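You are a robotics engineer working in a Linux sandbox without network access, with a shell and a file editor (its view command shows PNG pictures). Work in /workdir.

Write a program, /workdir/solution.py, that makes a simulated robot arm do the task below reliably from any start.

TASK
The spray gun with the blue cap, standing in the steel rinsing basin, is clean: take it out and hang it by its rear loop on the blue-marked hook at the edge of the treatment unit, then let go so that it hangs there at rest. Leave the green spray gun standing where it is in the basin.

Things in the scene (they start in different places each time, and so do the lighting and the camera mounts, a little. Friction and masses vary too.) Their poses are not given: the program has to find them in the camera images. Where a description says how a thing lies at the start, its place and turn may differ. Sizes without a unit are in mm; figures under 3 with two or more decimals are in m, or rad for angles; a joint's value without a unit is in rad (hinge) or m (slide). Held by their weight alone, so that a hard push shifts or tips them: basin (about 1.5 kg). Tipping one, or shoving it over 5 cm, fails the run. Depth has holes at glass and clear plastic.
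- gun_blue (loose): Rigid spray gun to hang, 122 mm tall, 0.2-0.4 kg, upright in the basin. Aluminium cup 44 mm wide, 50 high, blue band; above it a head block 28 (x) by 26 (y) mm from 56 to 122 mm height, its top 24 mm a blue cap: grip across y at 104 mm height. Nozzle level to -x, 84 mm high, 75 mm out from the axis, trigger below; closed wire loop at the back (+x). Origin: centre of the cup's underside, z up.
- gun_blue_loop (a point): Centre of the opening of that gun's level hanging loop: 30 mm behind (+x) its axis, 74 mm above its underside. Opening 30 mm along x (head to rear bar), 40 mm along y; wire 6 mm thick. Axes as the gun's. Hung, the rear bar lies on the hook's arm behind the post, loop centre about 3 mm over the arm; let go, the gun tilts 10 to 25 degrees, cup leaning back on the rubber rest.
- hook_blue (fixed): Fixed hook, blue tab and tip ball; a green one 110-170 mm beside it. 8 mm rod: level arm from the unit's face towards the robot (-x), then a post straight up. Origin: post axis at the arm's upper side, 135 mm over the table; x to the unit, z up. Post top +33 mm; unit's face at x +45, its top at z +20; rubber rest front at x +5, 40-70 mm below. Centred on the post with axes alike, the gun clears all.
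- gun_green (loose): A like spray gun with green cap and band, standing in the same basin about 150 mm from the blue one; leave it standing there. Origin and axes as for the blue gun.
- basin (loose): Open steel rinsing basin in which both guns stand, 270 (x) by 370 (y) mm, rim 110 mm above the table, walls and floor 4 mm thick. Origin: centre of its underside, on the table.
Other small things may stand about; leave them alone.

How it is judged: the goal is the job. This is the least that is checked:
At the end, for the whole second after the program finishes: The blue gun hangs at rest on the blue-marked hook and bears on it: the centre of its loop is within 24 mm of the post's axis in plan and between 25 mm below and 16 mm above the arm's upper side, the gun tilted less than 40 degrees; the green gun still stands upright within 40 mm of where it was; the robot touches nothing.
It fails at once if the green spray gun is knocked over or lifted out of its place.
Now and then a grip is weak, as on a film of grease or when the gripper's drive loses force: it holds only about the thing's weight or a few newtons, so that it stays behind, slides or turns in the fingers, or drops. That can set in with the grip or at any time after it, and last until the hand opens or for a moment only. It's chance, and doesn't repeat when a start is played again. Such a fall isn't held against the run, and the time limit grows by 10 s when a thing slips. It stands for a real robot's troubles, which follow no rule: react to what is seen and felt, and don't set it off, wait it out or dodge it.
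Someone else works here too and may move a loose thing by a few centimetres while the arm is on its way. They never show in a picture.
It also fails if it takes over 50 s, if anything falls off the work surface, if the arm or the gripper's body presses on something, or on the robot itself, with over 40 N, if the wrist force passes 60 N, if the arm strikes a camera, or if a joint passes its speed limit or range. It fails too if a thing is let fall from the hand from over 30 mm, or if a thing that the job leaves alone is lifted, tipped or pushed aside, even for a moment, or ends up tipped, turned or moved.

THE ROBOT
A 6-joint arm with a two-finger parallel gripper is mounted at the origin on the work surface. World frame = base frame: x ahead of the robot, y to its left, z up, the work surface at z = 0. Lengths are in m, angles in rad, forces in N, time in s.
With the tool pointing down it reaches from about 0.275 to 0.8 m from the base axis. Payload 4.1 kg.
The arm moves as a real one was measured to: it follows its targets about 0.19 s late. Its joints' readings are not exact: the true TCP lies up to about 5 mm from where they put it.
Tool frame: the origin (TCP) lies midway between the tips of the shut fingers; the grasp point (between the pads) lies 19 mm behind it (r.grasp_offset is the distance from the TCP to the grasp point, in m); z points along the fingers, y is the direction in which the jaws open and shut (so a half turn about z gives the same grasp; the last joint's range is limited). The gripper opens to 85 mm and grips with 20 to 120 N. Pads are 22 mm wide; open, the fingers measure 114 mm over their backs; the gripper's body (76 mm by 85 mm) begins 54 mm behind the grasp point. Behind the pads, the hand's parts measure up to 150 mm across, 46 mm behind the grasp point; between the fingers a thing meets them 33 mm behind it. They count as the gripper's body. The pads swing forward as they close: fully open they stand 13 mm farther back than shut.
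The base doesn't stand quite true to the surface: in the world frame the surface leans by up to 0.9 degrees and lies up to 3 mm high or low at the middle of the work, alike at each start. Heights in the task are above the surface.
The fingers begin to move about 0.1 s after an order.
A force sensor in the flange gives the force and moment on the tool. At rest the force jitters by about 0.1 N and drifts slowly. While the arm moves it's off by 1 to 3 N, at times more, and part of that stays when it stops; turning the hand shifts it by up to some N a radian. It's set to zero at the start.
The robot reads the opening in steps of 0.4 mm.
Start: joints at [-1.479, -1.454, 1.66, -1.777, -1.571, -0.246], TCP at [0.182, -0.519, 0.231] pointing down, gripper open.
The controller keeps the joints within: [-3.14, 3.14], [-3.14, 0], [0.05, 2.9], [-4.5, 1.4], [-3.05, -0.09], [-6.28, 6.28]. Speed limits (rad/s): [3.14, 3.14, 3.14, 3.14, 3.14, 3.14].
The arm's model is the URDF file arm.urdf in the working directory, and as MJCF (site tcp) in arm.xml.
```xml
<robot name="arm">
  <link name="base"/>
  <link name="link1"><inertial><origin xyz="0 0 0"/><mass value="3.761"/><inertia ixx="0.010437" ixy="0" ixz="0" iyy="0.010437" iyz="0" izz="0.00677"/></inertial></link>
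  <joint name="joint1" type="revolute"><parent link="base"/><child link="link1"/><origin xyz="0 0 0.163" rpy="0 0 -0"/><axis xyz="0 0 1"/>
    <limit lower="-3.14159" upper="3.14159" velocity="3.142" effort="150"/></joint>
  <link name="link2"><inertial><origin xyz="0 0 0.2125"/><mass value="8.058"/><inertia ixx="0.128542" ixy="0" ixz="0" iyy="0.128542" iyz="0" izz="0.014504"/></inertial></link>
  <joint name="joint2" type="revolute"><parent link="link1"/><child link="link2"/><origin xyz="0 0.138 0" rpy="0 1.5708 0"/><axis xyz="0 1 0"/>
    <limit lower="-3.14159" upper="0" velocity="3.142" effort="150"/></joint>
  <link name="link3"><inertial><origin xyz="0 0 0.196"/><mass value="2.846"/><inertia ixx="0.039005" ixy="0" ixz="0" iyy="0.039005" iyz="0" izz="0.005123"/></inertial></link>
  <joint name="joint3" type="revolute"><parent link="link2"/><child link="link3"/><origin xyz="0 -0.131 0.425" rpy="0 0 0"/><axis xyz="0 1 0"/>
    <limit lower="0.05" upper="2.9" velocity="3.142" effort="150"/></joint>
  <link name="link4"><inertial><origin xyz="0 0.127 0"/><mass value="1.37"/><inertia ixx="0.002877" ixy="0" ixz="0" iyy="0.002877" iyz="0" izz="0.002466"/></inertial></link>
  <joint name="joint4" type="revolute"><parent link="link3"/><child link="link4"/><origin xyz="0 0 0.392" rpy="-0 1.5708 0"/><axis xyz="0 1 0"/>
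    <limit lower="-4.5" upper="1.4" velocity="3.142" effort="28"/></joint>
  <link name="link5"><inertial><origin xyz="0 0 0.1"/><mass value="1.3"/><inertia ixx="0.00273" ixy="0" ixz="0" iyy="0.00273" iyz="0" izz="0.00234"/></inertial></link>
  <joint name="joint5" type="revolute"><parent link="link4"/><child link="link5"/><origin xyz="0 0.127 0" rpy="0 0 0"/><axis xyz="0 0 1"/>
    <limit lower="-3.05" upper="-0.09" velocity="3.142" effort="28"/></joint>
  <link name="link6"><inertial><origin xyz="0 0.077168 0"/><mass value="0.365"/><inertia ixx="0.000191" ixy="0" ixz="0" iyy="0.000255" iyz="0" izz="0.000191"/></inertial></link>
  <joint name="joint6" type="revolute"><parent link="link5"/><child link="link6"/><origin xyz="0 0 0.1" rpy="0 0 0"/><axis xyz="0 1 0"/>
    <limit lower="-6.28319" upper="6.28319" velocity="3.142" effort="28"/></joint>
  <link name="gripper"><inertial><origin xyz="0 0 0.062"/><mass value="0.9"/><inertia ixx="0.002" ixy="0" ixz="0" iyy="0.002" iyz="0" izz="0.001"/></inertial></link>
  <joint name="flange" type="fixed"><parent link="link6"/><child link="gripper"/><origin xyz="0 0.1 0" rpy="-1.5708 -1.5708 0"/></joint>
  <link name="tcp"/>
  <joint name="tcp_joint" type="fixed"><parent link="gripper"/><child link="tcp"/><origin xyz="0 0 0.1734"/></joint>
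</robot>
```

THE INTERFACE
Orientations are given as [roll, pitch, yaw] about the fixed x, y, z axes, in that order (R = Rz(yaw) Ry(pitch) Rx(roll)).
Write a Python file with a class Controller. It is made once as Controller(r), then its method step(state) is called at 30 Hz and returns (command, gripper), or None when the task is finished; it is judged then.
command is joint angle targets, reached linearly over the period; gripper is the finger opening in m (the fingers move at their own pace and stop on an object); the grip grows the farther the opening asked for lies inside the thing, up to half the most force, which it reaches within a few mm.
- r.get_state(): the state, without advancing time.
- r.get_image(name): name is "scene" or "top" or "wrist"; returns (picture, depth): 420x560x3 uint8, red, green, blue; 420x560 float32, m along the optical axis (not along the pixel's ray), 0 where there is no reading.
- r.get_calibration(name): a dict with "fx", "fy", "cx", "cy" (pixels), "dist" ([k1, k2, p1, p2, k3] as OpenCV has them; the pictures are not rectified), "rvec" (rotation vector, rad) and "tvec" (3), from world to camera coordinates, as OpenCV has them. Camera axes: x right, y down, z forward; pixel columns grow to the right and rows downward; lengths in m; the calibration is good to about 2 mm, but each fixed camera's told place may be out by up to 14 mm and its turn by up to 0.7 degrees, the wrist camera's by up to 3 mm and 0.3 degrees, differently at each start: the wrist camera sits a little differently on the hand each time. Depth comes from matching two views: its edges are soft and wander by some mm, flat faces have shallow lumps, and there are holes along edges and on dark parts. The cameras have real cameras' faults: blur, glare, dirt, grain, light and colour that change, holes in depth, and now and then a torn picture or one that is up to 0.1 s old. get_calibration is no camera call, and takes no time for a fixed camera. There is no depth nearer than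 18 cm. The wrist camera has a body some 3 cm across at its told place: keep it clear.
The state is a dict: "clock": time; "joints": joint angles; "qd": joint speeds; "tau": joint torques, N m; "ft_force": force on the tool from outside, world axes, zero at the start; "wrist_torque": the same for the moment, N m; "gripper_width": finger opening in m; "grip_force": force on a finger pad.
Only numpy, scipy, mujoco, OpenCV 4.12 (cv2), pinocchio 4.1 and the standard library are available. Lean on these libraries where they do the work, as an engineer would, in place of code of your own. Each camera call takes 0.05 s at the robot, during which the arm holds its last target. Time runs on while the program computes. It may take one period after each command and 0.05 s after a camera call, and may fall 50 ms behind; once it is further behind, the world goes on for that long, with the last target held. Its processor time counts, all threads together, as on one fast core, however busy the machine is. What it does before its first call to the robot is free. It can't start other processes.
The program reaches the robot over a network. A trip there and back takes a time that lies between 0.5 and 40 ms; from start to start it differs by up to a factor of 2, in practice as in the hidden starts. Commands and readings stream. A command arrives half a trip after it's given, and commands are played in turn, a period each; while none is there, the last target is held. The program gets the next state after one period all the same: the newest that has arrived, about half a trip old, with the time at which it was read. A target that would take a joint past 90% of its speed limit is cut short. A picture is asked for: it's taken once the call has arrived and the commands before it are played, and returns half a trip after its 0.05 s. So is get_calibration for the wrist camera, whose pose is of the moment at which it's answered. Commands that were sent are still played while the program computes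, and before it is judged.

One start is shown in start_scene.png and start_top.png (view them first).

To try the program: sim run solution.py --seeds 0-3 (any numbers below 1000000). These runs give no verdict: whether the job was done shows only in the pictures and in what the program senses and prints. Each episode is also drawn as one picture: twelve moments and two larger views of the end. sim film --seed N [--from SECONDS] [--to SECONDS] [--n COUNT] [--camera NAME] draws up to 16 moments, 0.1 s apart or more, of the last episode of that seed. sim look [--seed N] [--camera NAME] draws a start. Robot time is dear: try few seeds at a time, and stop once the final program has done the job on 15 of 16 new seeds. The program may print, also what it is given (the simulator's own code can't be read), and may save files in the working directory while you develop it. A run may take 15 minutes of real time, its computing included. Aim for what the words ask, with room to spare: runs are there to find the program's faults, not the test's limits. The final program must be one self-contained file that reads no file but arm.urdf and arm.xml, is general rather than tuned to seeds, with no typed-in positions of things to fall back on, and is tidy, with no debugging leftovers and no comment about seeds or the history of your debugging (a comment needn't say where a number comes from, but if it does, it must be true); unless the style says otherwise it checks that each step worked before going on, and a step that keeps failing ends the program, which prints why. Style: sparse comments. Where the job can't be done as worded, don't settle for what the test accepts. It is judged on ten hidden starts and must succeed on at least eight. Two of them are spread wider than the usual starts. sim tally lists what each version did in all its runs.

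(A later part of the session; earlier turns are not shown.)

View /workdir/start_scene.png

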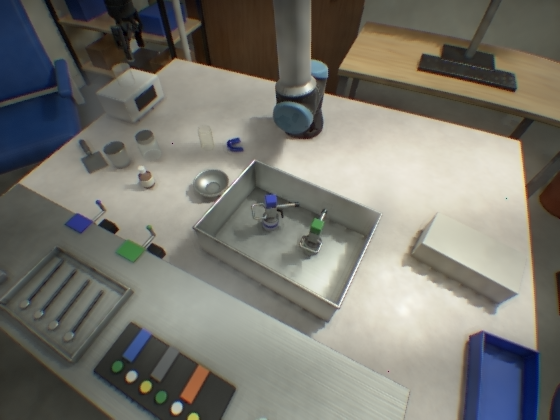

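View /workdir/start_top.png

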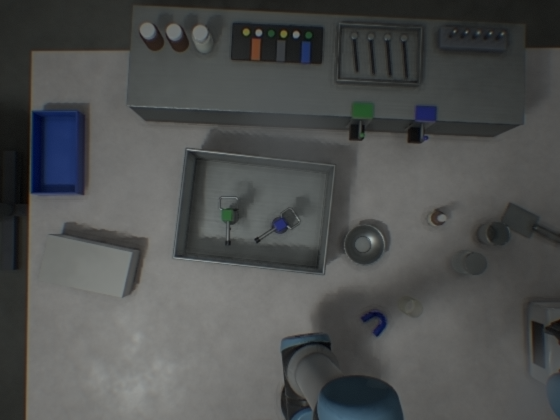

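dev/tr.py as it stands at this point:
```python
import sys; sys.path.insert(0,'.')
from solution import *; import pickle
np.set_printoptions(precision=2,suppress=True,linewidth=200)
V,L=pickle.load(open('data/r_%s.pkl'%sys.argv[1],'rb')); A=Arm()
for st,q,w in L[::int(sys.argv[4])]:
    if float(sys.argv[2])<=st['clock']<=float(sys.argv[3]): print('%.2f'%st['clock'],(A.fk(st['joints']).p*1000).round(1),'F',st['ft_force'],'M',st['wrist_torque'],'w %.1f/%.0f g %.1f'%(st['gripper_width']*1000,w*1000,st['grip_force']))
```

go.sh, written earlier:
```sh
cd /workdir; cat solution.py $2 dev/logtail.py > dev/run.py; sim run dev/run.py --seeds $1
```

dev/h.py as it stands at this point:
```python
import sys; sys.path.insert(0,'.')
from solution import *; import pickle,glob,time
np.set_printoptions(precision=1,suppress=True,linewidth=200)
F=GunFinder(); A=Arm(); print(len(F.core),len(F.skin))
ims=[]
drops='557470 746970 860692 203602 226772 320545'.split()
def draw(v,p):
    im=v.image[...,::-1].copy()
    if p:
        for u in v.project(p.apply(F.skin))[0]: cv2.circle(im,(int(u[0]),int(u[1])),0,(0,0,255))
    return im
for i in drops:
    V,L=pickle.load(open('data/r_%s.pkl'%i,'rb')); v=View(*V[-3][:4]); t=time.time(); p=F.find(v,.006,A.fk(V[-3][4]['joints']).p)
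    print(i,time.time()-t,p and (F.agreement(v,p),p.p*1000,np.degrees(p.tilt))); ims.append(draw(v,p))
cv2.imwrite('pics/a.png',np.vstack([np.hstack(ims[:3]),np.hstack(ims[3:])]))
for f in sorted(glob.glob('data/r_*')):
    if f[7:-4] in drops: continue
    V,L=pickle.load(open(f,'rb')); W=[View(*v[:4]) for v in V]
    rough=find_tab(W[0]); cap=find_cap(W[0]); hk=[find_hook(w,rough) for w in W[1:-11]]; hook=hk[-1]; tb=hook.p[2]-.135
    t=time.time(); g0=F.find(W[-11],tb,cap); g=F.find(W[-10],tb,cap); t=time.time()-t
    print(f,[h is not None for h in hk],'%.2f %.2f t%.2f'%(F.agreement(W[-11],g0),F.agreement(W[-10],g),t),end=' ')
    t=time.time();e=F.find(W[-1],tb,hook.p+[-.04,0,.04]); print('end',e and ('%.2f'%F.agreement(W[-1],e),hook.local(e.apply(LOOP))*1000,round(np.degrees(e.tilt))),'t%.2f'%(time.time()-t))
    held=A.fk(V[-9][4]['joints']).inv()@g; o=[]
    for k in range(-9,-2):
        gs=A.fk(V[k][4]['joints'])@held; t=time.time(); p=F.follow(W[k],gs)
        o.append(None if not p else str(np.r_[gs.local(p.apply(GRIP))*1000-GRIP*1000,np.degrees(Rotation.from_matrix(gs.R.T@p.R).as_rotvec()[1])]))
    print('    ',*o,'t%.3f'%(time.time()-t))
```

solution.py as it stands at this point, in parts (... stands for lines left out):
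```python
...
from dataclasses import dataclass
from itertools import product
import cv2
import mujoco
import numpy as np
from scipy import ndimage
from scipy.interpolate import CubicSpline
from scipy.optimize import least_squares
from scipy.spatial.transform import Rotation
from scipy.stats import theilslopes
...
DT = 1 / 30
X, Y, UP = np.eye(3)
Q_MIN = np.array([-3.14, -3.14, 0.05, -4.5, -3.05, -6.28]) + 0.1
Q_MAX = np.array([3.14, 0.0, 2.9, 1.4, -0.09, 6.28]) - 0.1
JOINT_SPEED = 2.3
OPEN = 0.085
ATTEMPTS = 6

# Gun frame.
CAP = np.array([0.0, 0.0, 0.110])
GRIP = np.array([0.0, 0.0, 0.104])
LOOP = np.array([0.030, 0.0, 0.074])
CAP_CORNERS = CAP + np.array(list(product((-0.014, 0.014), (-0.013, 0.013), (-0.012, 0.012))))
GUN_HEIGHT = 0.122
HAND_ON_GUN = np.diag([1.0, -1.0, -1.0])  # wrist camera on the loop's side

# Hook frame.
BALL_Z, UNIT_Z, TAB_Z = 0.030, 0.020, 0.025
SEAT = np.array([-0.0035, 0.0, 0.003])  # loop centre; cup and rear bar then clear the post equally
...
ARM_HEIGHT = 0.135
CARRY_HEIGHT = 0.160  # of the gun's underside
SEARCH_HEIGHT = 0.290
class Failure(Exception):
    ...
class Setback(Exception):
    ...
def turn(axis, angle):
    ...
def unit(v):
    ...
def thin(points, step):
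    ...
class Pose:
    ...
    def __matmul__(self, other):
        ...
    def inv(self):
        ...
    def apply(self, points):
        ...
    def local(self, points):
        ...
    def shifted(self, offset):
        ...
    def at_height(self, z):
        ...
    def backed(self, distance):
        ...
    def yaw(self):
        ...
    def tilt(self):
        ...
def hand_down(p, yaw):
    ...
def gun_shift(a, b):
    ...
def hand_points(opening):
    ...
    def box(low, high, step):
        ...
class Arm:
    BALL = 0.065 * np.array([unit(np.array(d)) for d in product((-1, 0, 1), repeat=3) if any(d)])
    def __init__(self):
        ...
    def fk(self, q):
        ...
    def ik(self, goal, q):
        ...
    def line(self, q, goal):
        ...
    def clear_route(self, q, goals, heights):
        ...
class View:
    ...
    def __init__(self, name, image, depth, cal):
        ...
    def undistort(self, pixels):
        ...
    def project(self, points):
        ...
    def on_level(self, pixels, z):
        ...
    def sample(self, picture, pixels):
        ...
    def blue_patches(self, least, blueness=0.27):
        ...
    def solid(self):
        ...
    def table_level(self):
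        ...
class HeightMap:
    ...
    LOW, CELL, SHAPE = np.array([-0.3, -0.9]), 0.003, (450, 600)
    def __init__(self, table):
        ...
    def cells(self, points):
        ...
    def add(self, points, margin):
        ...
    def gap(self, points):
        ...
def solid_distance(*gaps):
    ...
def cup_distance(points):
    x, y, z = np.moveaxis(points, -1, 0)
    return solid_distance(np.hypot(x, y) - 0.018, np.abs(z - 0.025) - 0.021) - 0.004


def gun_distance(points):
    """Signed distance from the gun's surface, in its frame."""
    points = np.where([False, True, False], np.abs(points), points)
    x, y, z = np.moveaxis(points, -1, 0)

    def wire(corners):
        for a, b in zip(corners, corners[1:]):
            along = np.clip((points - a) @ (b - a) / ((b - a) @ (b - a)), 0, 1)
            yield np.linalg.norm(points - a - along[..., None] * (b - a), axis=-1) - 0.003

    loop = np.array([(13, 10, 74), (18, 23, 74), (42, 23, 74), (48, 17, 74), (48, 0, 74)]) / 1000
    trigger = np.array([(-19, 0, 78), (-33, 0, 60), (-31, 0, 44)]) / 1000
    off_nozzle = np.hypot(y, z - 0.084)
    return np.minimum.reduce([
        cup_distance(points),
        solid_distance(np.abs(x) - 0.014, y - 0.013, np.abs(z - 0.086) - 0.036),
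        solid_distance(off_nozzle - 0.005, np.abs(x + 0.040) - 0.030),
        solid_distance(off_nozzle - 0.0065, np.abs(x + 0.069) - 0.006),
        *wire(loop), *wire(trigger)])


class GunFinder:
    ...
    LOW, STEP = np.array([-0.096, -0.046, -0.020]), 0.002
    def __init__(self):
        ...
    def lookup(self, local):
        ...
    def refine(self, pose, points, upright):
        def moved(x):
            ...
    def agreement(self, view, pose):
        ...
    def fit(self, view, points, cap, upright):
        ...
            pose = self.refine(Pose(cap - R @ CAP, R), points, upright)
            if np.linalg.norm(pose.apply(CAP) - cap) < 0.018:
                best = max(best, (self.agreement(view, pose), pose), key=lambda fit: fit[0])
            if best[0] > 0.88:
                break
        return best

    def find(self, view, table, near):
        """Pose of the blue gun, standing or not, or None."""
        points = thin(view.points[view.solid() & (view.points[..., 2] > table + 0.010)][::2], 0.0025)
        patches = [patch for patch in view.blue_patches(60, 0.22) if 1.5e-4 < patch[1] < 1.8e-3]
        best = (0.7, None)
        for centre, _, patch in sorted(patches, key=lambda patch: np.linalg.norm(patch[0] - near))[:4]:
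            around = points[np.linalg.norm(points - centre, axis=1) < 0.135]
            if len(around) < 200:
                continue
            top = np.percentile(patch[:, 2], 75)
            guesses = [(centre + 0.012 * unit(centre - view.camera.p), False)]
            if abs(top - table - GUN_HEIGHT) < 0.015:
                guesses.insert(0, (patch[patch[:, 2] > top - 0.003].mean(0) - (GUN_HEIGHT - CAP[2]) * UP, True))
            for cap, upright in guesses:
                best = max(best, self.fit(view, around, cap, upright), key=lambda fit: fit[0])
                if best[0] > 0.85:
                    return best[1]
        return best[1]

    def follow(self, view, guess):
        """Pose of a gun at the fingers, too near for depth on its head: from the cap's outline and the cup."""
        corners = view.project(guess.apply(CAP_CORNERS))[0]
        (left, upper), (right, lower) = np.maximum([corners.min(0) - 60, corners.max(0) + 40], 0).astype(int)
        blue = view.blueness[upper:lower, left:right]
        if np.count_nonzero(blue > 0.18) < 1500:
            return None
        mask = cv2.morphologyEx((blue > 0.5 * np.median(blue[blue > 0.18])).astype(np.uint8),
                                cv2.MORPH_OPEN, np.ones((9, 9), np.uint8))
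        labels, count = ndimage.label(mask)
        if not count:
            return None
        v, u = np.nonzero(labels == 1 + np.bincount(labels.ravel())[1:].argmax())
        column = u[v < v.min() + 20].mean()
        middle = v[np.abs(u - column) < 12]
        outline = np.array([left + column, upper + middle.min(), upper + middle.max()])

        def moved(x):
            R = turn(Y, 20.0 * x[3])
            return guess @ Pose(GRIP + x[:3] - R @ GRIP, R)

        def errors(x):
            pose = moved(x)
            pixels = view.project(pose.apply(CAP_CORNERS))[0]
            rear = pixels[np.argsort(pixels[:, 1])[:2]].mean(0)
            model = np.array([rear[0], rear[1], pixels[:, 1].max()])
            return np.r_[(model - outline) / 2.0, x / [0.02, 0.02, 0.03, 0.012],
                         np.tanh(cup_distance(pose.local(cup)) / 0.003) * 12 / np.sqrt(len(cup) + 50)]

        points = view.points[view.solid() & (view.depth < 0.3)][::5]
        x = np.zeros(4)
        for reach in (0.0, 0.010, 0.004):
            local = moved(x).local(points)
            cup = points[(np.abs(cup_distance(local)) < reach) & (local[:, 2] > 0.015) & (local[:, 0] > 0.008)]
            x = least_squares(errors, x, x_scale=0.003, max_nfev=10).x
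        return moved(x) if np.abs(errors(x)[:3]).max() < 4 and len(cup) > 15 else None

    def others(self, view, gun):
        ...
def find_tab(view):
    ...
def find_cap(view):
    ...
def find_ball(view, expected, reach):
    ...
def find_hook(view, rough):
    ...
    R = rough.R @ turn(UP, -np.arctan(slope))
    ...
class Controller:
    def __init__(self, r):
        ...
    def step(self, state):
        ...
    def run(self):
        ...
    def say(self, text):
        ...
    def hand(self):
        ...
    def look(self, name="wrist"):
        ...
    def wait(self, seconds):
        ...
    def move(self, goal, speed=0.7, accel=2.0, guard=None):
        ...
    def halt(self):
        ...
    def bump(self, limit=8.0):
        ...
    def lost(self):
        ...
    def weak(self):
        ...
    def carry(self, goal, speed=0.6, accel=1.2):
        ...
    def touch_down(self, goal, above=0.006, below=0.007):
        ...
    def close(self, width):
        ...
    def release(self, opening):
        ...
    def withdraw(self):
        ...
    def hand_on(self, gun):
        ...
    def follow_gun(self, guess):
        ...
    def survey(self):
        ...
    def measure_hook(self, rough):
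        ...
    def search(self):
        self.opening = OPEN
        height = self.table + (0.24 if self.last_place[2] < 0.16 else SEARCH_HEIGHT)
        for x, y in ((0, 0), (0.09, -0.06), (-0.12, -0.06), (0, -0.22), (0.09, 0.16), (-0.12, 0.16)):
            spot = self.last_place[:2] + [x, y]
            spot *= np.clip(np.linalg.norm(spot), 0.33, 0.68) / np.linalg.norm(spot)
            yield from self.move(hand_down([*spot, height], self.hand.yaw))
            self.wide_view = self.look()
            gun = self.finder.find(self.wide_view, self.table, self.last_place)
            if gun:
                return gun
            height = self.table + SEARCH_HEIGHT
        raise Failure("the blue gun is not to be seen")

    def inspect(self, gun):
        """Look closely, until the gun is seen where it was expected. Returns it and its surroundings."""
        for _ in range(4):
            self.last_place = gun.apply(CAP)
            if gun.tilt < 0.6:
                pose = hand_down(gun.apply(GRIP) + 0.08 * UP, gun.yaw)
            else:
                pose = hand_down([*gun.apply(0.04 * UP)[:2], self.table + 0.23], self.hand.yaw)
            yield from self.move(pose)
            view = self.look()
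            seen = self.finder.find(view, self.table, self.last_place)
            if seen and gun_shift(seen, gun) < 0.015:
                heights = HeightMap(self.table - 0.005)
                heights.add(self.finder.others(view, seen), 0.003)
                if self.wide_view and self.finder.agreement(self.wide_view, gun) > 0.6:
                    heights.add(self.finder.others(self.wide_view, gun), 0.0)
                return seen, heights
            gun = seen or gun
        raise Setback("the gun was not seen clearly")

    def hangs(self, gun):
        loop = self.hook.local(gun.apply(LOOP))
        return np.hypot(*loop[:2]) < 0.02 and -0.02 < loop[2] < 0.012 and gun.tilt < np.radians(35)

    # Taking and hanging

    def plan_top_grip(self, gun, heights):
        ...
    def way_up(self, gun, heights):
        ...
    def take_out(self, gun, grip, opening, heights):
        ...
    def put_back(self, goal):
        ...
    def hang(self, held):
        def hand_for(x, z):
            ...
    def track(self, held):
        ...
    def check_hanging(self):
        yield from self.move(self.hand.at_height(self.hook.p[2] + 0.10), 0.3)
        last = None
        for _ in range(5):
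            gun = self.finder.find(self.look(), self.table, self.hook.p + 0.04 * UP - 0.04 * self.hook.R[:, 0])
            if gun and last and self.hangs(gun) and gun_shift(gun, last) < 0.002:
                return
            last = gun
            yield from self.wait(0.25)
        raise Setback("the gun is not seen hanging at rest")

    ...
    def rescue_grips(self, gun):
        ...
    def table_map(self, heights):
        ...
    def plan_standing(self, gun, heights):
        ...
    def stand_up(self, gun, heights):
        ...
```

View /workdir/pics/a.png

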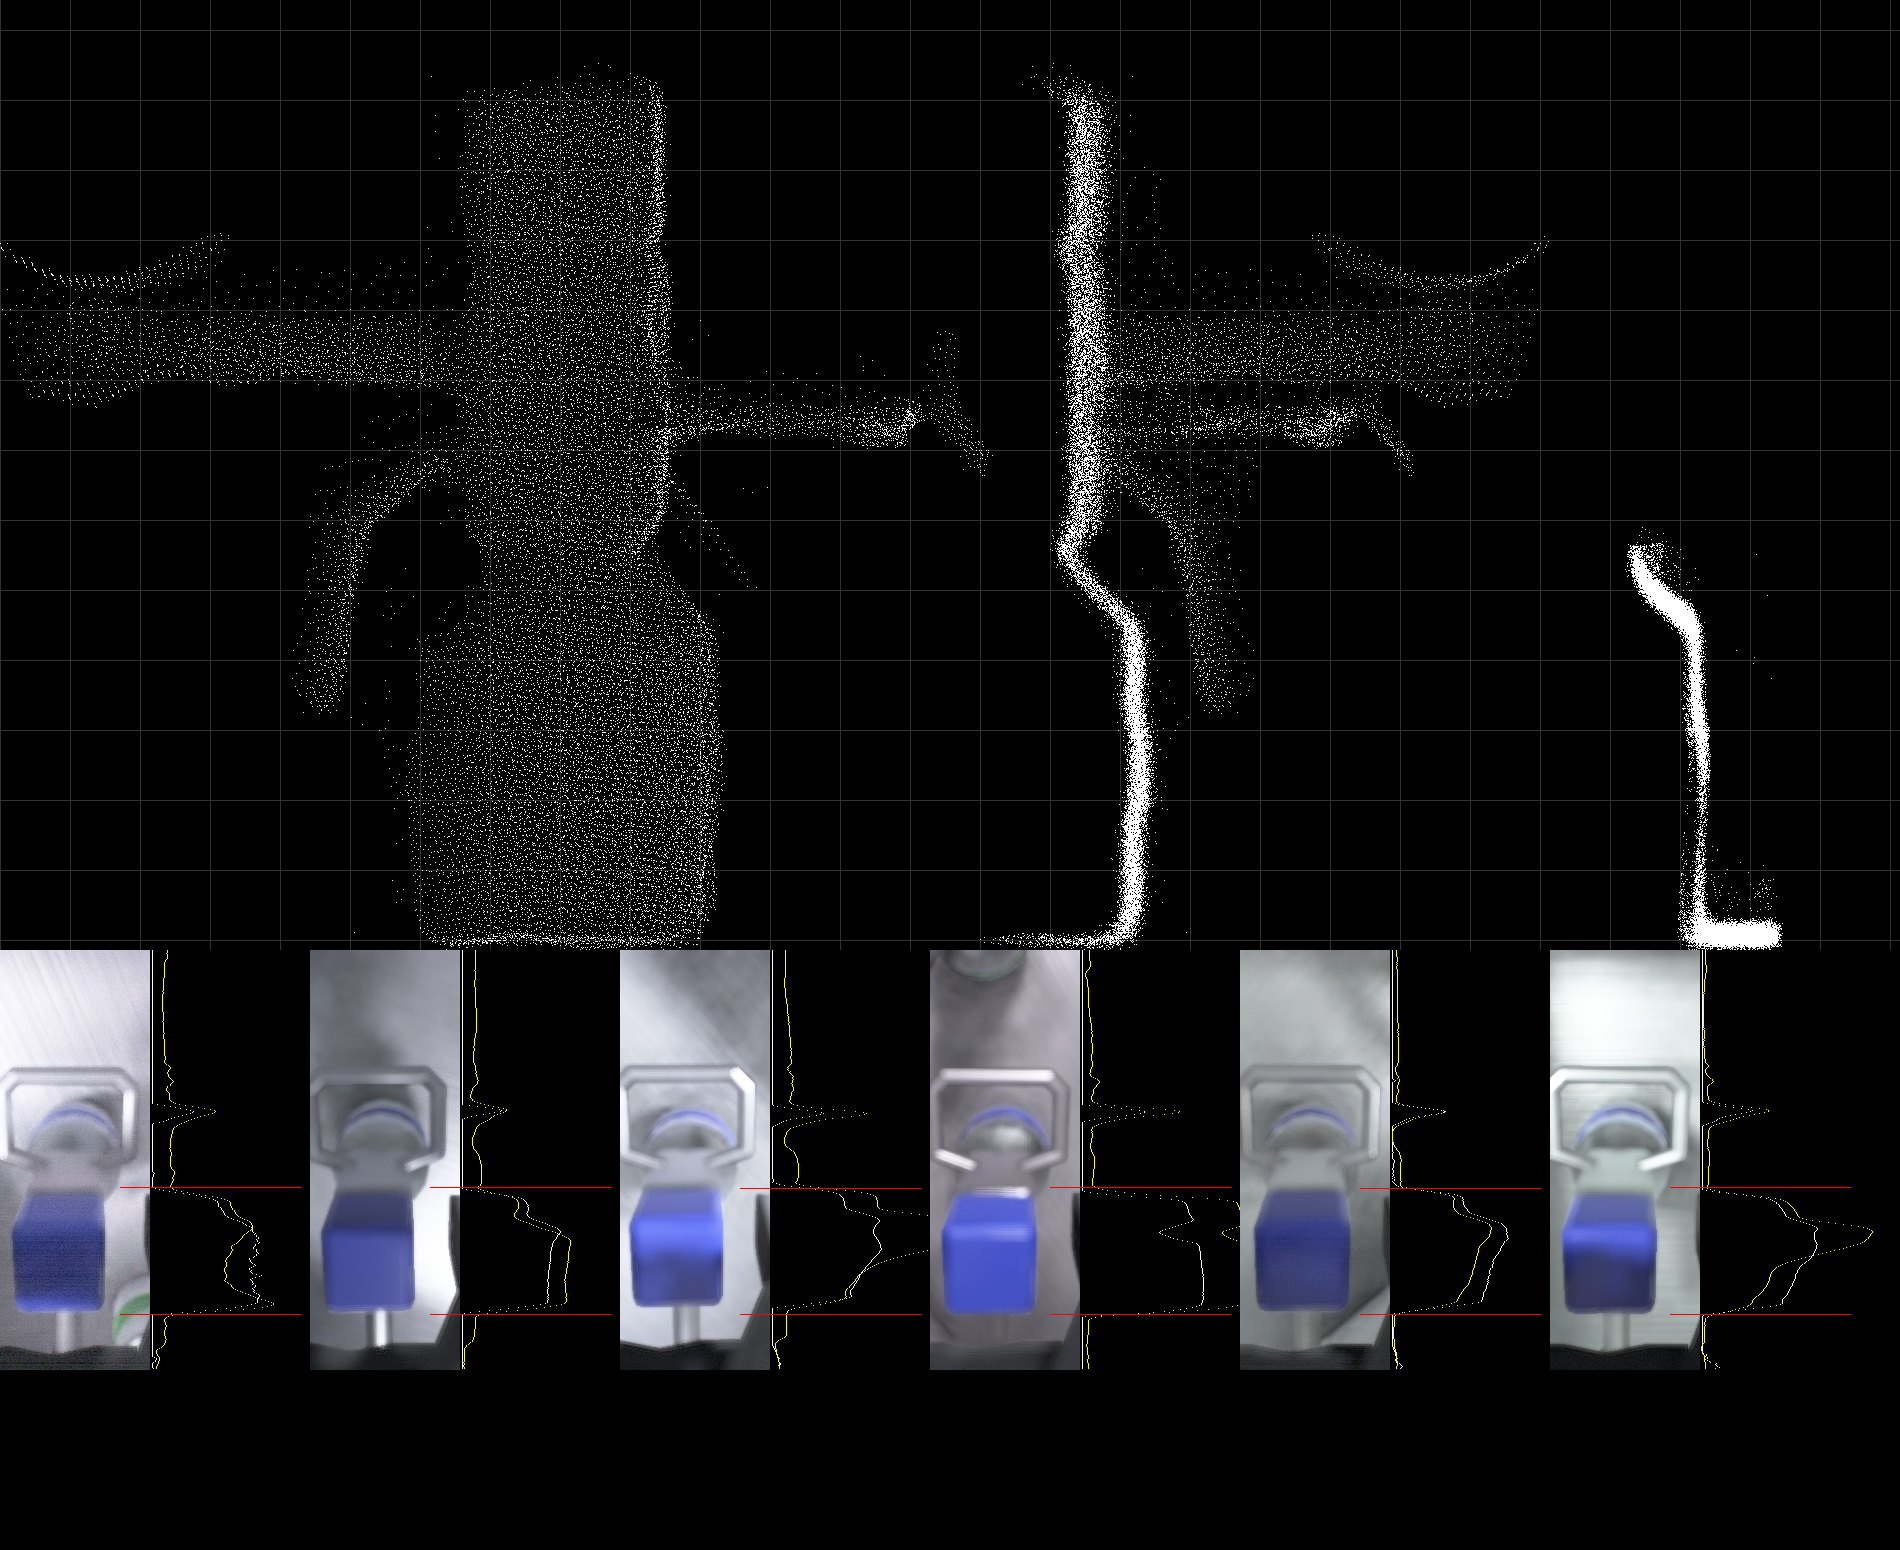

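```bash
cd /workdir; python - <<'E'
s=open('solution.py').read()
def R(a,b):
    global s
    assert s.count(a)==1,a
    s=s.replace(a,b)
R("product((-0.014, 0.014), (-0.013, 0.013), (-0.012, 0.012))))","product((-0.0133, 0.0133), (-0.012, 0.012), (-0.011, 0.011))))  # rounded")
R('''    return solid_distance(np.hypot(x, y) - 0.018, np.abs(z - 0.025) - 0.021) - 0.004
''','''    side = np.hypot(x, y) - 0.022
    shoulder = 0.66 * side + 0.75 * (z - 0.045)
    return solid_distance(np.maximum(side, shoulder), np.abs(z - 0.028) - 0.028)
''')
R("[(-19, 0, 78), (-33, 0, 60), (-31, 0, 44)]","[(-16, 0, 70), (-29, 0, 60), (-34, 0, 35)]")
R('''        middle = v[np.abs(u - column) < 12]
        outline = np.array([left + column, upper + middle.min(), upper + middle.max()])
''','''        middle = v[np.abs(u - column) < 12]
        rise = ndimage.gaussian_filter1d(blue[:, max(int(column) - 15, 0):int(column) + 15].mean(1), 2.5, order=1)
        rows = np.arange(len(rise))
        outline = np.array([left + column, upper + np.argmax(rise * (np.abs(rows - middle.min()) < 14)),
                            upper + np.argmin(rise * (np.abs(rows - middle.max()) < 14))])
''')
R("/ 0.003) * 12 / np.sqrt","/ 0.003) * 16 / np.sqrt")
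R("(local[:, 2] > 0.015) & (local[:, 0] > 0.008)]","(np.abs(local[:, 2] - 0.034) < 0.019)\n                         & (local[:, 0] > 0.008)]")
R('''    def find(self, view, table, near):
        """Pose of the blue gun, standing or not, or None."""
''','''    def find(self, view, table, near, expected):
        """Pose of the blue gun, standing or not, or None. The expected pose is tried first."""
''')
R('''            top = np.percentile(patch[:, 2], 75)
''','''            if np.linalg.norm(expected.apply(CAP) - centre) < 0.03:
                pose = self.refine(expected, around, expected.tilt < 1e-3)
                best = max(best, (self.agreement(view, pose), pose), key=lambda fit: fit[0])
            top = np.percentile(patch[:, 2], 75)
''')
R('''                best = max(best, self.fit(view, around, cap, upright), key=lambda fit: fit[0])
                if best[0] > 0.85:
                    return best[1]
''','''                if best[0] < 0.85:
                    best = max(best, self.fit(view, around, cap, upright), key=lambda fit: fit[0])
            if best[0] >= 0.85:
                break
''')
R("self.finder.find(self.wide_view, self.table, self.last_place)","self.finder.find(self.wide_view, self.table, self.last_place, self.hung)")
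R("self.finder.find(view, self.table, self.last_place)","self.finder.find(view, self.table, self.last_place, gun)")
R("self.hook.p + 0.04 * UP - 0.04 * self.hook.R[:, 0])","self.hung.apply(CAP), self.hung)")
R('''    def hangs(self, gun):''','''    @property
    def hung(self):
        R = turn(Y, np.radians(-18))
        return self.hook @ Pose(np.array([-0.008, 0, -0.003]) - R @ LOOP, R)

    def hangs(self, gun):''')
open('solution.py','w').write(s)
s=open('dev/h.py').read()
s=s.replace("['joints']).p)","['joints']).p,N)").replace("tb,cap); g=","tb,cap,N); g=").replace("tb,cap); t=","tb,cap,g0); t=").replace("hook.p+[-.04,0,.04])","hook.p+[-.04,0,.04],hook@Pose(np.array([-0.008, 0, -0.003]) - RR @ LOOP, RR))").replace("ims=[]","ims=[];N=Pose(np.zeros(3),np.eye(3));RR=turn(Y,np.radians(-18))")
open('dev/h.py','w').write(s)
E
OMP_NUM_THREADS=1 python dev/h.py
```

```text
182 1033
557470 1.0803968906402588 (np.float64(0.9395604395604396), array([521.3, -98.7,  24.4]), np.float64(74.11684876282673))
746970 0.8818802833557129 None
860692 1.0291345119476318 (np.float64(1.0), array([ 563.7, -128.1,   23.7]), np.float64(90.7765311712635))
203602 0.19530487060546875 (np.float64(0.9835164835164836), array([ 586.9, -128.1,   26.5]), np.float64(90.54017685442244))
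226772 1.023677110671997 (np.float64(0.9945054945054945), array([ 551.5, -248. ,   24. ]), np.float64(91.58120710009534))
320545 0.858842134475708 (np.float64(0.9945054945054945), array([503.9, 125. ,  31.3]), np.float64(90.10698485274158))
data/r_191251.pkl [False, False, True] 0.91 1.00 t0.17 end ('0.93', array([-9.3, -1.4, -3.3]), 20) t0.16
     [ 0.  -0.5 -0.6 -0.4] [ 0.2 -1.3 -0.6 -0.3] [ 0.  -1.2 -0.6 -0.4] [ 0.2 -1.4 -0.5 -0.3] [-0.  -1.2 -0.7 -0.5] [-0.1 -1.2 -0.7 -0.5] [-0.3 -1.3 -0.5 -0.5] t0.053
data/r_215012809.pkl [True] 0.90 0.97 t0.18 end ('0.92', array([-9.3, -0.7, -3.3]), 20) t0.15
     [ 0.3  0.7 -1.1  0.5] [ 0.6 -0.5 -0.8  0.9] [ 0.3 -0.2 -1.   0.6] [ 0.6 -0.6 -0.7  1. ] [ 0.6 -0.4 -0.7  1. ] [ 0.6 -0.1 -1.   0.9] [ 0.6 -0.1 -0.8  0.8] t0.062
data/r_215012825.pkl [True, True, True] 0.99 0.98 t0.17 end ('0.91', array([-9.7,  2.8, -3.2]), 20) t0.16
     [-0.7 -1.5 -0.6 -1. ] [-0.9  0.5 -0.6 -1.3] [-1.1  0.3 -0.6 -1.5] [-0.8  1.2 -0.6 -1.4] [-0.7  1.  -0.5 -1.2] [-0.5  0.9 -0.3 -0.8] [-0.7  1.1 -0.4 -1. ] t0.029
data/r_215012857.pkl [True] 0.94 1.00 t0.10 end ('0.94', array([-9.3,  0. , -3.4]), 19) t0.09
     [-1.5 -0.4 -0.8 -1.6] [-1.6 -1.  -0.8 -1.6] [-1.5 -1.1 -0.6 -1.4] [-1.8 -1.  -0.8 -1.7] [-0.8 -1.1 -0.9 -1. ] [-0.6 -1.  -0.7 -0.7] [-0.5 -0.9 -0.4 -0.8] t0.032
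data/r_312282.pkl [True] 0.99 0.97 t0.10 end ('0.95', array([-9.3, -0.6, -3.3]), 20) t0.08
     [-0.9 -0.7 -0.8 -1.2] [-0.9 -1.8 -0.6 -1. ] [-1.1 -1.6 -0.6 -1.2] [-0.9 -1.6 -0.5 -1.1] [-0.9 -1.7 -0.8 -1.1] [-0.8 -1.6 -0.5 -0.9] [-0.5 -1.6 -0.3 -0.8] t0.037
data/r_426839.pkl [True] 0.90 1.00 t0.10 end ('0.88', array([-9.1, -0.7, -3.4]), 20) t0.09
     [-1.2 -0.7 -0.6 -1.6] [-1.6 -1.9 -0.6 -1.9] [-1.2 -1.8 -0.4 -1.6] [-1.4 -2.  -0.6 -1.9] [-1.5 -1.5 -0.8 -1.9] [-1.3 -1.4 -0.6 -1.7] [-1.1 -1.3 -0.4 -1.8] t0.030
data/r_466868.pkl [False, False, True] 0.88 0.93 t0.12 end ('0.93', array([-9.7, -1.3, -3.3]), 20) t0.10
     [ 0.6  0.1 -1.1  0.9] [ 0.6 -0.7 -1.1  0.9] [ 0.6 -0.7 -1.   0.9] [-0.  -0.6 -1.1  0.3] [ 0.8 -0.9 -1.   1.1] [ 1.2 -0.9 -0.8  1.5] [ 0.7 -0.8 -1.   1. ] t0.032
data/r_600682.pkl [True] 0.98 0.99 t0.14 end ('0.94', array([-9.9, -1.7, -3.8]), 20) t0.14
     [-0.9  0.  -0.8 -1.6] [-0.9 -1.9 -0.6 -1.5] [-0.7 -1.9 -0.5 -1.2] [-1.  -2.1 -0.7 -1.7] [-0.8 -2.3 -0.5 -1.3] [-1.  -2.2 -0.7 -1.5] [-0.8 -2.  -0.8 -1.7] t0.033
data/r_673544.pkl [True, True, True] 0.98 0.98 t0.12 end ('0.91', array([-9.4, -1.3, -3.5]), 20) t0.08
     [-0.5 -0.5 -1.1 -1. ] [-0.6 -1.3 -1.1 -1. ] [-0.7 -1.4 -1.1 -1.1] [-0.6 -1.4 -1.  -1. ] [-0.7 -1.5 -1.4 -1.2] [-0.5 -1.5 -1.  -0.8] [-0.4 -1.2 -0.7 -0.7] t0.032
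data/r_679104.pkl [True] 0.95 0.97 t0.11 end ('0.92', array([-9.2,  1.4, -3.1]), 20) t0.11
     [-0.6  0.1 -0.9 -1.2] [-0.6  0.1 -0.9 -1.2] [-0.7  0.2 -0.9 -1.3] [-0.5  0.1 -0.7 -1.1] [-0.3  0.  -0.8 -0.9] [-0.5  0.  -0.8 -1. ] [-0.5  0.3 -0.7 -1.2] t0.035
data/r_806837.pkl [True] 0.92 0.99 t0.16 end ('0.93', array([-9.4,  3.5, -3.5]), 20) t0.09
     [ 1.1  0.9 -0.6  1.2] [ 1.3  1.  -0.5  1.3] [ 1.2  1.  -0.6  1.2] [ 1.3  0.9 -0.4  1.4] [ 1.1  1.2 -0.5  1.2] [ 1.3  1.  -0.4  1.5] [ 1.3  1.2 -0.4  1.2] t0.029
data/r_828308.pkl [True] 0.90 0.95 t0.10 end ('0.93', array([-9.4,  0.8, -3.2]), 20) t0.08
     [ 0.7  0.4 -0.5  0.8] [ 0.6  0.2 -0.6  0.7] [ 0.7  0.1 -0.4  0.7] [ 0.7  0.1 -0.5  0.8] [ 1.  -0.2 -0.5  1.1] [ 1.1 -0.4 -0.6  1.2] [ 0.9 -0.5 -0.4  1.1] t0.032
data/r_992234.pkl [True] 0.97 0.99 t0.11 end ('0.90', array([-9.8,  1.8, -2.8]), 20) t0.10
     [ 0.4  0.3 -0.7 -0.2] [ 0.4  0.8 -0.6 -0.2] [ 0.2  1.  -0.9 -0.5] [ 0.6  0.9 -0.4  0. ] [ 0.   0.3 -6.5 -0.5] [ 0.   0.3 -6.6 -0.6] [ 0.3  0.3 -6.3 -0.4] t0.035
```

```bash
cd /workdir; cat > dev/drop.py <<'E'

_B=Controller
class Controller(_B):
    _t=None; _n=0
    def step(s,st):
        o=super().step(st)
        if o is None: return o
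        if s._t is None and s.opening==0 and s.hand.p[2]>.22:
            s._y0=s.hand.p[1]; s._t=np.random.default_rng().uniform(0,1)
        if s._t is not None and s._n<8 and (s._n or s.hand.p[1]<s._y0+s._t*(s.hook.p[1]-s._y0)*.98):
            if not s._n: s.say(f'INJECT drop {s.hand.p.round(3)}')
            s._n+=1; return o[0],.036
        return o
E
sh dev/go.sh 30-33 | grep -v -e drawn -e printed;  sh dev/go.sh 34-39 dev/drop.py | grep -v -e printed
```

```text
seed 30: ran (26.71 s, 0.28 s of it while the program computed)
  peaks (forces smoothed over 0.04 s; joint_speed as a share of its limit): {'wrist_N': 30.24, 'joint_speed': 0.71}
      4.8 s  standing the gun up on a free spot
     25.2 s  standing the gun up on a free spot
     25.2 s  giving up: the gun lies where the hand cannot take it safely
    log 867787
seed 31: ran (8.41 s, 0.17 s of it while the program computed)
  peaks (forces smoothed over 0.04 s; joint_speed as a share of its limit): {'wrist_N': 1.71, 'joint_speed': 0.7}
      6.9 s  standing the gun up on a free spot
      6.9 s  giving up: the gun lies where the hand cannot take it safely
    log 435138
seed 32: ran (29.56 s, 0.22 s of it while the program computed)
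  peaks (forces smoothed over 0.04 s; joint_speed as a share of its limit): {'wrist_N': 13.13, 'joint_speed': 0.71}
      5.0 s  standing the gun up on a free spot
     28.0 s  standing the gun up on a free spot
     28.0 s  giving up: the gun lies where the hand cannot take it safely
    log 190197
seed 33: ran (23.32 s, 0.17 s of it while the program computed)
  peaks (forces smoothed over 0.04 s; joint_speed as a share of its limit): {'wrist_N': 10.53, 'joint_speed': 0.71}
     21.8 s  the gun hangs at rest on the blue hook
    log 233978
4 run
seed 34: ran (29.27 s, 0.29 s of it while the program computed)
  peaks (forces smoothed over 0.04 s; joint_speed as a share of its limit): {'wrist_N': 15.42, 'joint_speed': 0.67}
      5.0 s  standing the gun up on a free spot
     27.8 s  standing the gun up on a free spot
     27.8 s  giving up: the gun lies where the hand cannot take it safely
    log 588457
seed 35: ran (7.75 s, 0.16 s of it while the program computed)
  peaks (forces smoothed over 0.04 s; joint_speed as a share of its limit): {'wrist_N': 1.94, 'joint_speed': 0.7}
      6.2 s  standing the gun up on a free spot
      6.2 s  giving up: the gun lies where the hand cannot take it safely
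    log 838844
seed 36: ran (8.4 s, 0.17 s of it while the program computed)
  peaks (forces smoothed over 0.04 s; joint_speed as a share of its limit): {'wrist_N': 2.01, 'joint_speed': 0.71}
      6.9 s  standing the gun up on a free spot
      6.9 s  giving up: the gun lies where the hand cannot take it safely
    log 949360
seed 37: ran (7.78 s, 0.18 s of it while the program computed)
  peaks (forces smoothed over 0.04 s; joint_speed as a share of its limit): {'wrist_N': 1.67, 'joint_speed': 0.68}
      6.2 s  standing the gun up on a free spot
      6.2 s  giving up: the gun lies where the hand cannot take it safely
    log 383107
seed 38: stopped at 50.00 s: out of time (50.0 s, 0.8 s of it while the program computed)
  peaks (forces smoothed over 0.04 s; joint_speed as a share of its limit): {'wrist_N': 36.58, 'joint_speed': 0.71}
      4.8 s  standing the gun up on a free spot
     16.9 s  INJECT drop [ 0.584 -0.083  0.266]
     17.9 s  the gun dropped out of the hand
     21.2 s  standing the gun up on a free spot
     47.6 s  standing the gun up on a free spot
seed 39: ran (21.67 s, 0.85 s of it while the program computed)
  peaks (forces smoothed over 0.04 s; joint_speed as a share of its limit): {'wrist_N': 5.57, 'joint_speed': 0.69}
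      4.9 s  standing the gun up on a free spot
     15.4 s  INJECT drop [0.497 0.168 0.265]
     16.5 s  the gun dropped out of the hand
     20.1 s  standing the gun up on a free spot
     20.1 s  giving up: the gun lies where the hand cannot take it safely
    log 502199
seed 34 drawn, picture: /workdir/pics/film_40_34.png
seed 35 drawn, picture: /workdir/pics/film_40_35.png
seed 36 drawn, picture: /workdir/pics/film_40_36.png
seed 37 drawn, picture: /workdir/pics/film_40_37.png
seed 38 drawn, picture: /workdir/pics/film_40_38.png
seed 39 drawn, picture: /workdir/pics/film_40_39.png
6 run
```

```bash
cd /workdir; cat > dev/j.py <<'E'
import sys; sys.path.insert(0,'.')
from solution import *; import pickle,glob,time
np.set_printoptions(precision=1,suppress=True,linewidth=200)
F=GunFinder(); A=Arm(); N=Pose(np.zeros(3),np.eye(3)); ims=[]
for f in '867787 435138 838844 949360'.split():
    V,L=pickle.load(open('data/r_%s.pkl'%f,'rb')); k=[i for i,v in enumerate(V) if v[4]['clock']<7][-1]
    row=[]
    for v in (V[k-1],V[k]):
        w=View(*v[:4]); g=F.find(w,.005,A.fk(v[4]['joints']).p,N); P=F.others(w,g)
        Q=g.local(P); b=(np.hypot(Q[:,0],Q[:,1])<.05)&(Q[:,2]>.07); print(f,b.sum(),Q[b][:3]*1000)
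        im=w.image[...,::-1].copy()
        for u in w.project(P[P[:,2]>.05])[0]: cv2.circle(im,(int(u[0]),int(u[1])),0,(0,255,255))
        if b.any():
          for u in w.project(P[b])[0]: cv2.circle(im,(int(u[0]),int(u[1])),1,(0,0,255))
        row.append(im)
    ims.append(np.vstack(row))
cv2.imwrite('pics/a.png',np.hstack(ims[:3]))
E
python dev/j.py
```

View /workdir/pics/a.png

View /workdir/pics/film_40_38.png

```text
867787 0 []
867787 0 []
435138 0 []
435138 0 []
838844 0 []
838844 0 []
949360 0 []
949360 0 []
```

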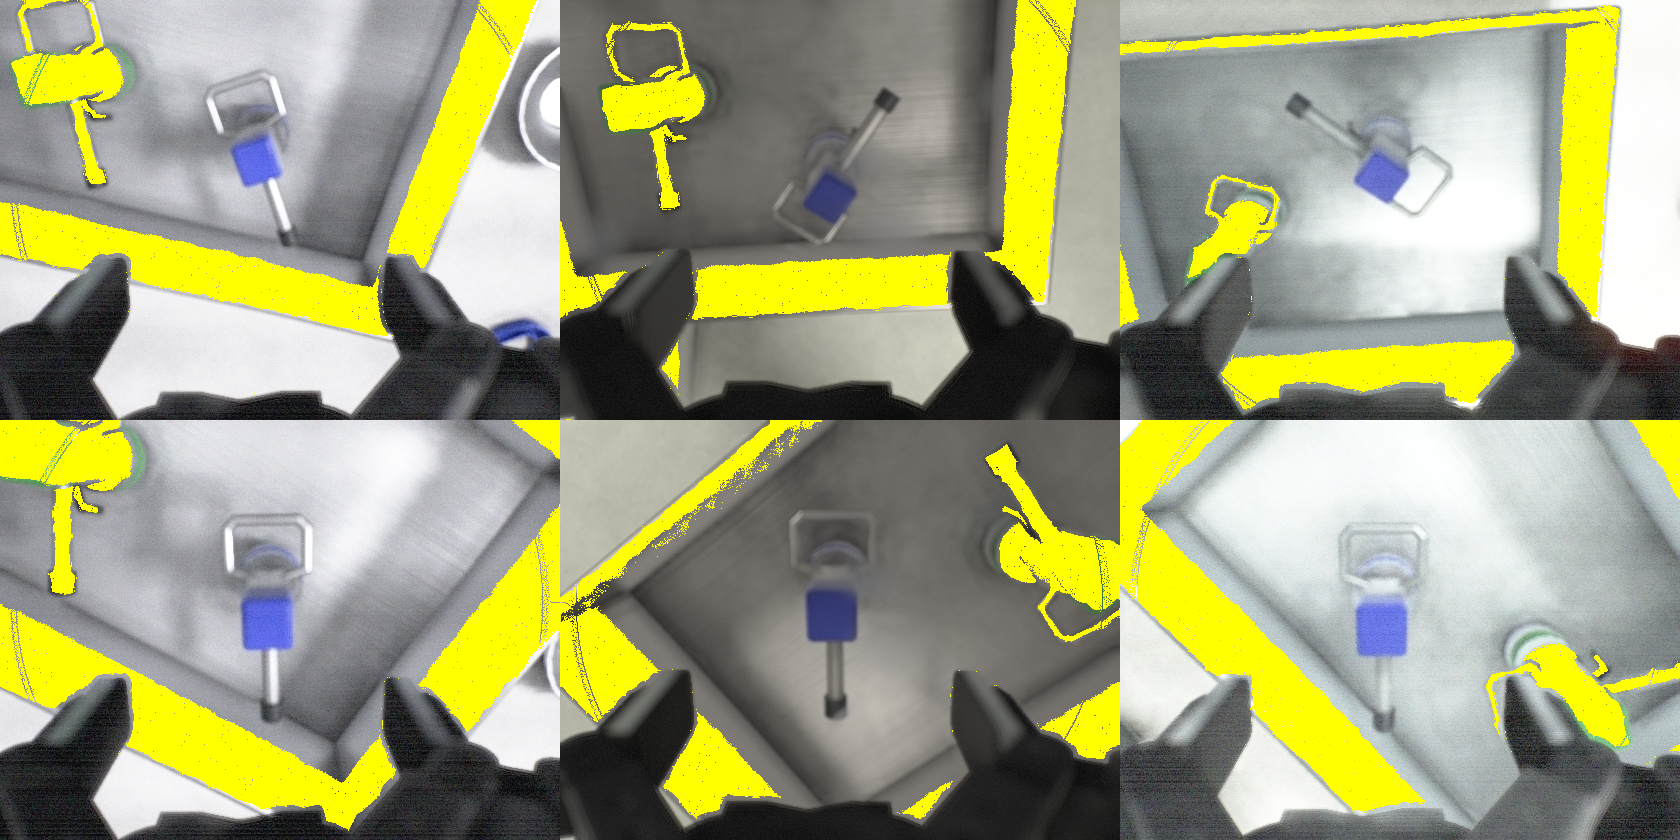

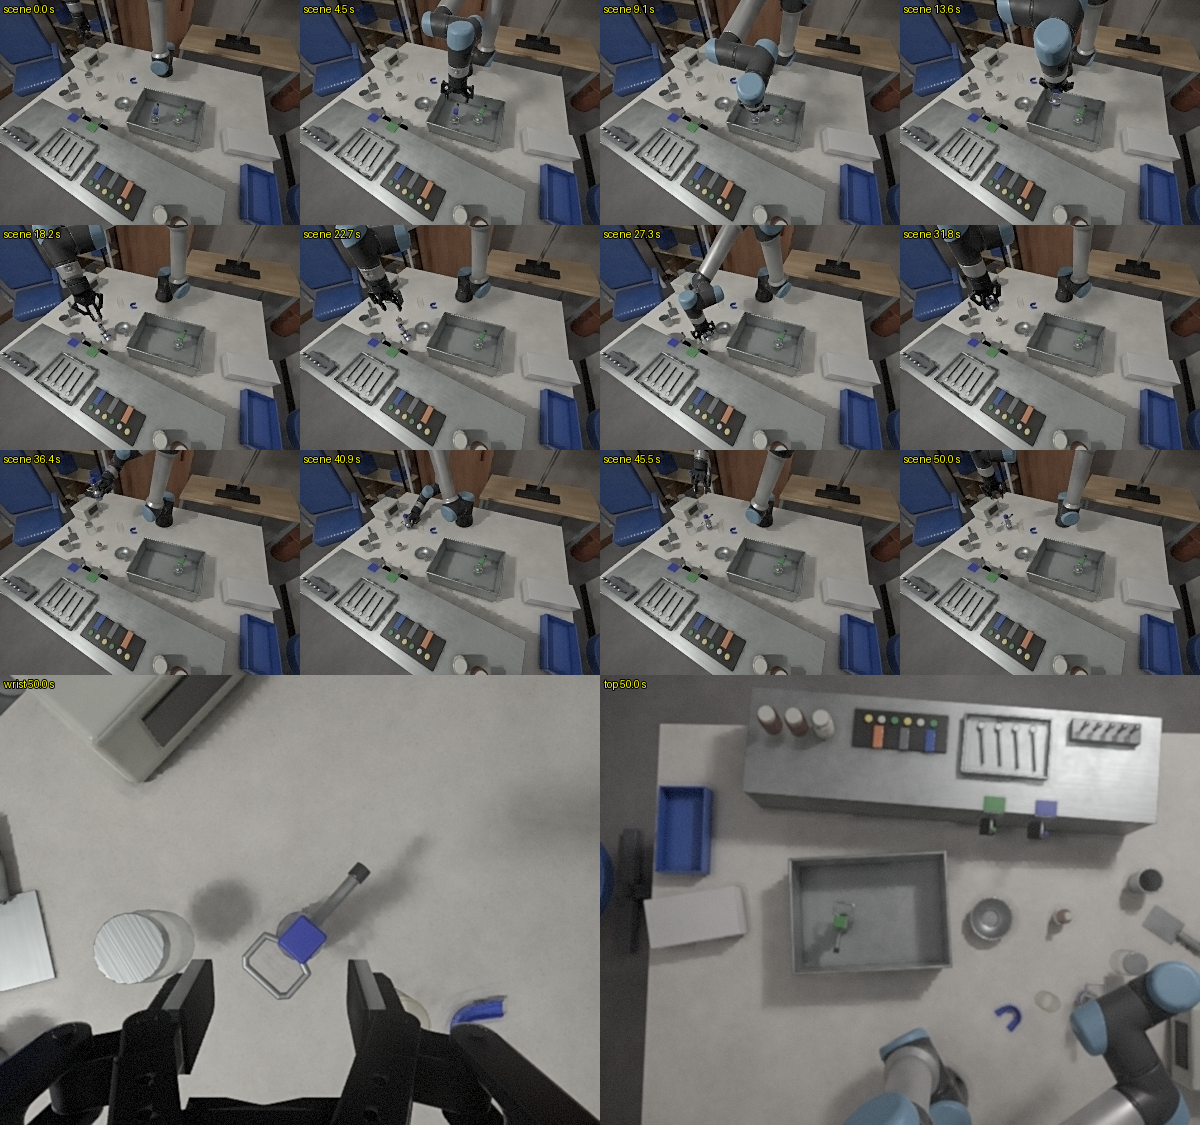

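```bash
cd /workdir; python dev/tr.py 867787 5 26 1 | awk '{print}' > /tmp/t.txt; python - <<'E'
import sys; sys.path.insert(0,'.')
from solution import *; import pickle
np.set_printoptions(precision=1,suppress=True,linewidth=200)
A=Arm()
for f in ('867787','588457','233978'):
    V,L=pickle.load(open('data/r_%s.pkl'%f,'rb')); F=np.array([np.linalg.norm(l[0]['ft_force']) for l in L]); i=F.argmax(); print(f)
    for st,q,w in L[i-6:i+12]: print('%.2f'%st['clock'],A.fk(st['joints']).p*1000,A.fk(q).p*1000,st['ft_force'],w,st['grip_force'].__round__(1))
E
```

```text
867787
17.82 [467.9   0.   97.3] [467.9   0.   93. ] [ 2.3 -0.3 -3.6] 0.0 58.9
17.85 [467.9   0.   96.7] [467.9   0.   92.3] [ 2.7 -0.7 -4.4] 0.0 58.9
17.88 [467.9   0.   96.1] [467.9   0.   91.7] [ 2.9 -0.8 -4. ] 0.0 58.9
17.92 [467.9   0.   95.5] [467.9   0.   91. ] [ 3.2 -0.8 -3.7] 0.0 58.9
17.95 [467.9   0.   94.8] [467.9   0.   94.8] [ 3.4 -1.5 10.1] 0.0 60.6
17.98 [468.   -0.1  94.6] [467.9   0.   94.8] [ 1.5 -0.8 23.2] 0.0 61.8
18.02 [468.1  -0.1  94.5] [467.9   0.   94.8] [-0.4 -0.6 33.5] 0.0 62.8
18.05 [468.2  -0.1  94.5] [467.9   0.   94.8] [-1.  -0.4 31.6] 0.0 62.9
18.08 [468.1  -0.1  94.6] [467.9   0.   94.8] [-0.4 -0.6 22.7] 0.0 61.8
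18.12 [468.   -0.1  94.7] [467.9   0.   94.8] [ 0.2 -0.5 16.3] 0.0 61.1
18.15 [468.   -0.   94.8] [467.9   0.   94.8] [ 1.1 -0.7 12. ] 0.0 60.6
18.18 [468.   -0.   94.8] [467.9   0.   94.8] [ 1.5 -0.7  8.5] 0.0 60.2
18.22 [467.9  -0.   94.8] [467.9   0.   94.8] [ 1.7 -1.1  6. ] 0.0 60.0
18.25 [467.9   0.   94.8] [467.9   0.   94.8] [ 2.3 -1.3  4.4] 0.0 59.8
18.28 [467.9   0.   94.9] [467.9   0.   94.8] [ 2.5 -1.3  3. ] 0.0 59.7
18.32 [467.9   0.   94.9] [467.9   0.   94.8] [ 2.5 -1.3  2.3] 0.0 59.6
18.35 [467.9   0.   94.9] [467.9   0.   94.8] [ 2.7 -1.3  1.7] 0.0 59.6
18.38 [467.9   0.   94.9] [467.9   0.   94.8] [ 2.7 -1.3  1.2] 0.0 59.5
588457
20.32 [ 629.4 -123.1  102.1] [ 629.6 -123.1   97.8] [ 2.8 -0.1 -1.8] 0.0 58.9
20.35 [ 629.4 -123.1  101.4] [ 629.6 -123.1   97.1] [ 2.9 -0.1 -1.8] 0.0 58.9
20.38 [ 629.4 -123.1  100.8] [ 629.6 -123.1   96.5] [ 2.9  0.3 -1.7] 0.0 58.9
20.42 [ 629.4 -123.1  100.2] [ 629.6 -123.1   95.9] [ 2.7  0.8 -2.1] 0.0 58.9
20.45 [ 629.5 -123.1   99.7] [ 629.5 -123.1   99.7] [1.  0.3 6.9] 0.0 60.1
20.48 [ 629.9 -123.2   99.6] [ 629.5 -123.1   99.7] [-0.3  0.6 12. ] 0.0 60.8
20.52 [ 630.1 -123.3   99.5] [ 629.5 -123.1   99.7] [-1.2  0.9 16.9] 0.0 61.4
20.55 [ 630.3 -123.3   99.5] [ 629.5 -123.1   99.7] [-1.1  0.9 16.6] 0.0 61.4
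20.58 [ 630.3 -123.3   99.6] [ 629.5 -123.1   99.7] [ 0.3  0.5 11.8] 0.0 60.8
20.62 [ 630.2 -123.3   99.6] [ 629.5 -123.1   99.7] [2.5 0.4 6.7] 0.0 60.0
20.65 [ 630.1 -123.3   99.7] [ 629.5 -123.1   99.7] [3.7 0.2 4.4] 0.0 59.6
20.68 [ 630.  -123.3   99.7] [ 629.5 -123.1   99.7] [3.5 0.  3.5] 0.0 59.6
20.72 [ 629.9 -123.2   99.8] [ 629.5 -123.1   99.7] [3.4 0.  2.8] 0.0 59.6
20.75 [ 629.8 -123.2   99.8] [ 629.5 -123.1   99.7] [ 3.4 -0.   2.5] 0.0 59.6
20.78 [ 629.8 -123.2   99.8] [ 629.5 -123.1   99.7] [ 3.1 -0.1  2. ] 0.0 59.6
20.82 [ 629.7 -123.2   99.8] [ 629.5 -123.1   99.7] [ 3.3 -0.1  1.8] 0.0 59.6
20.85 [ 629.7 -123.2   99.8] [ 629.5 -123.1   99.7] [ 2.9 -0.   1.6] 0.0 59.5
20.88 [ 629.7 -123.1   99.9] [ 629.5 -123.1   99.7] [3.  0.1 1.6] 0.0 59.5
233978
19.07 [ 620.4 -218.2  155.9] [ 620.5 -218.3  151.6] [-0.6 -2.5 -3.9] 0.0 59.0
19.11 [ 620.4 -218.2  155.3] [ 620.5 -218.3  151. ] [-0.5 -2.5 -3.6] 0.0 59.0
19.14 [ 620.4 -218.2  154.6] [ 620.5 -218.3  150.5] [-1.3 -2.  -2.9] 0.0 59.0
19.18 [ 620.4 -218.2  154.2] [ 620.4 -218.2  154.2] [-2.7 -1.6  3.2] 0.0 59.7
19.21 [ 620.6 -218.3  153.9] [ 620.4 -218.2  154.2] [-3.  -1.2  6.3] 0.0 60.1
19.24 [ 620.7 -218.4  153.7] [ 620.4 -218.2  154.2] [-4.1 -1.2  9.8] 0.0 60.5
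19.27 [ 620.9 -218.5  153.5] [ 620.4 -218.2  154.2] [-4.5 -1.2 12. ] 0.0 60.8
19.31 [ 620.9 -218.5  153.6] [ 620.4 -218.2  154.2] [-1.6 -2.3  8.5] 0.0 60.7
19.34 [ 621.  -218.5  153.7] [ 620.4 -218.2  154.2] [ 0.2 -2.8  4.8] 0.0 60.3
19.38 [ 620.9 -218.5  153.8] [ 620.4 -218.2  154.2] [ 0.5 -2.5  3.4] 0.0 60.2
19.41 [ 620.9 -218.4  153.9] [ 620.4 -218.2  154.2] [ 0.4 -2.   2.7] 0.0 60.1
19.44 [ 620.8 -218.4  154. ] [ 620.4 -218.2  154.2] [ 0.1 -1.9  1.9] 0.0 60.0
19.48 [ 620.7 -218.3  154.1] [ 620.4 -218.2  154.2] [ 0.  -1.9  1.5] 0.0 59.9
19.51 [ 620.7 -218.3  154.1] [ 620.4 -218.2  154.2] [ 0.2 -1.7  1. ] 0.0 59.9
19.54 [ 620.7 -218.3  154.2] [ 620.4 -218.2  154.2] [ 0.1 -1.7  0.4] 0.0 59.9
19.57 [ 620.6 -218.3  154.2] [ 620.4 -218.2  154.2] [ 0.  -1.6  0.2] 0.0 59.8
19.61 [ 620.6 -218.3  154.2] [ 620.4 -218.2  154.2] [ 0.  -1.5  0.1] 0.0 59.8
19.64 [ 620.6 -218.3  154.2] [ 620.4 -218.2  154.2] [-0.2 -1.6  0.3] 0.06 59.8
```

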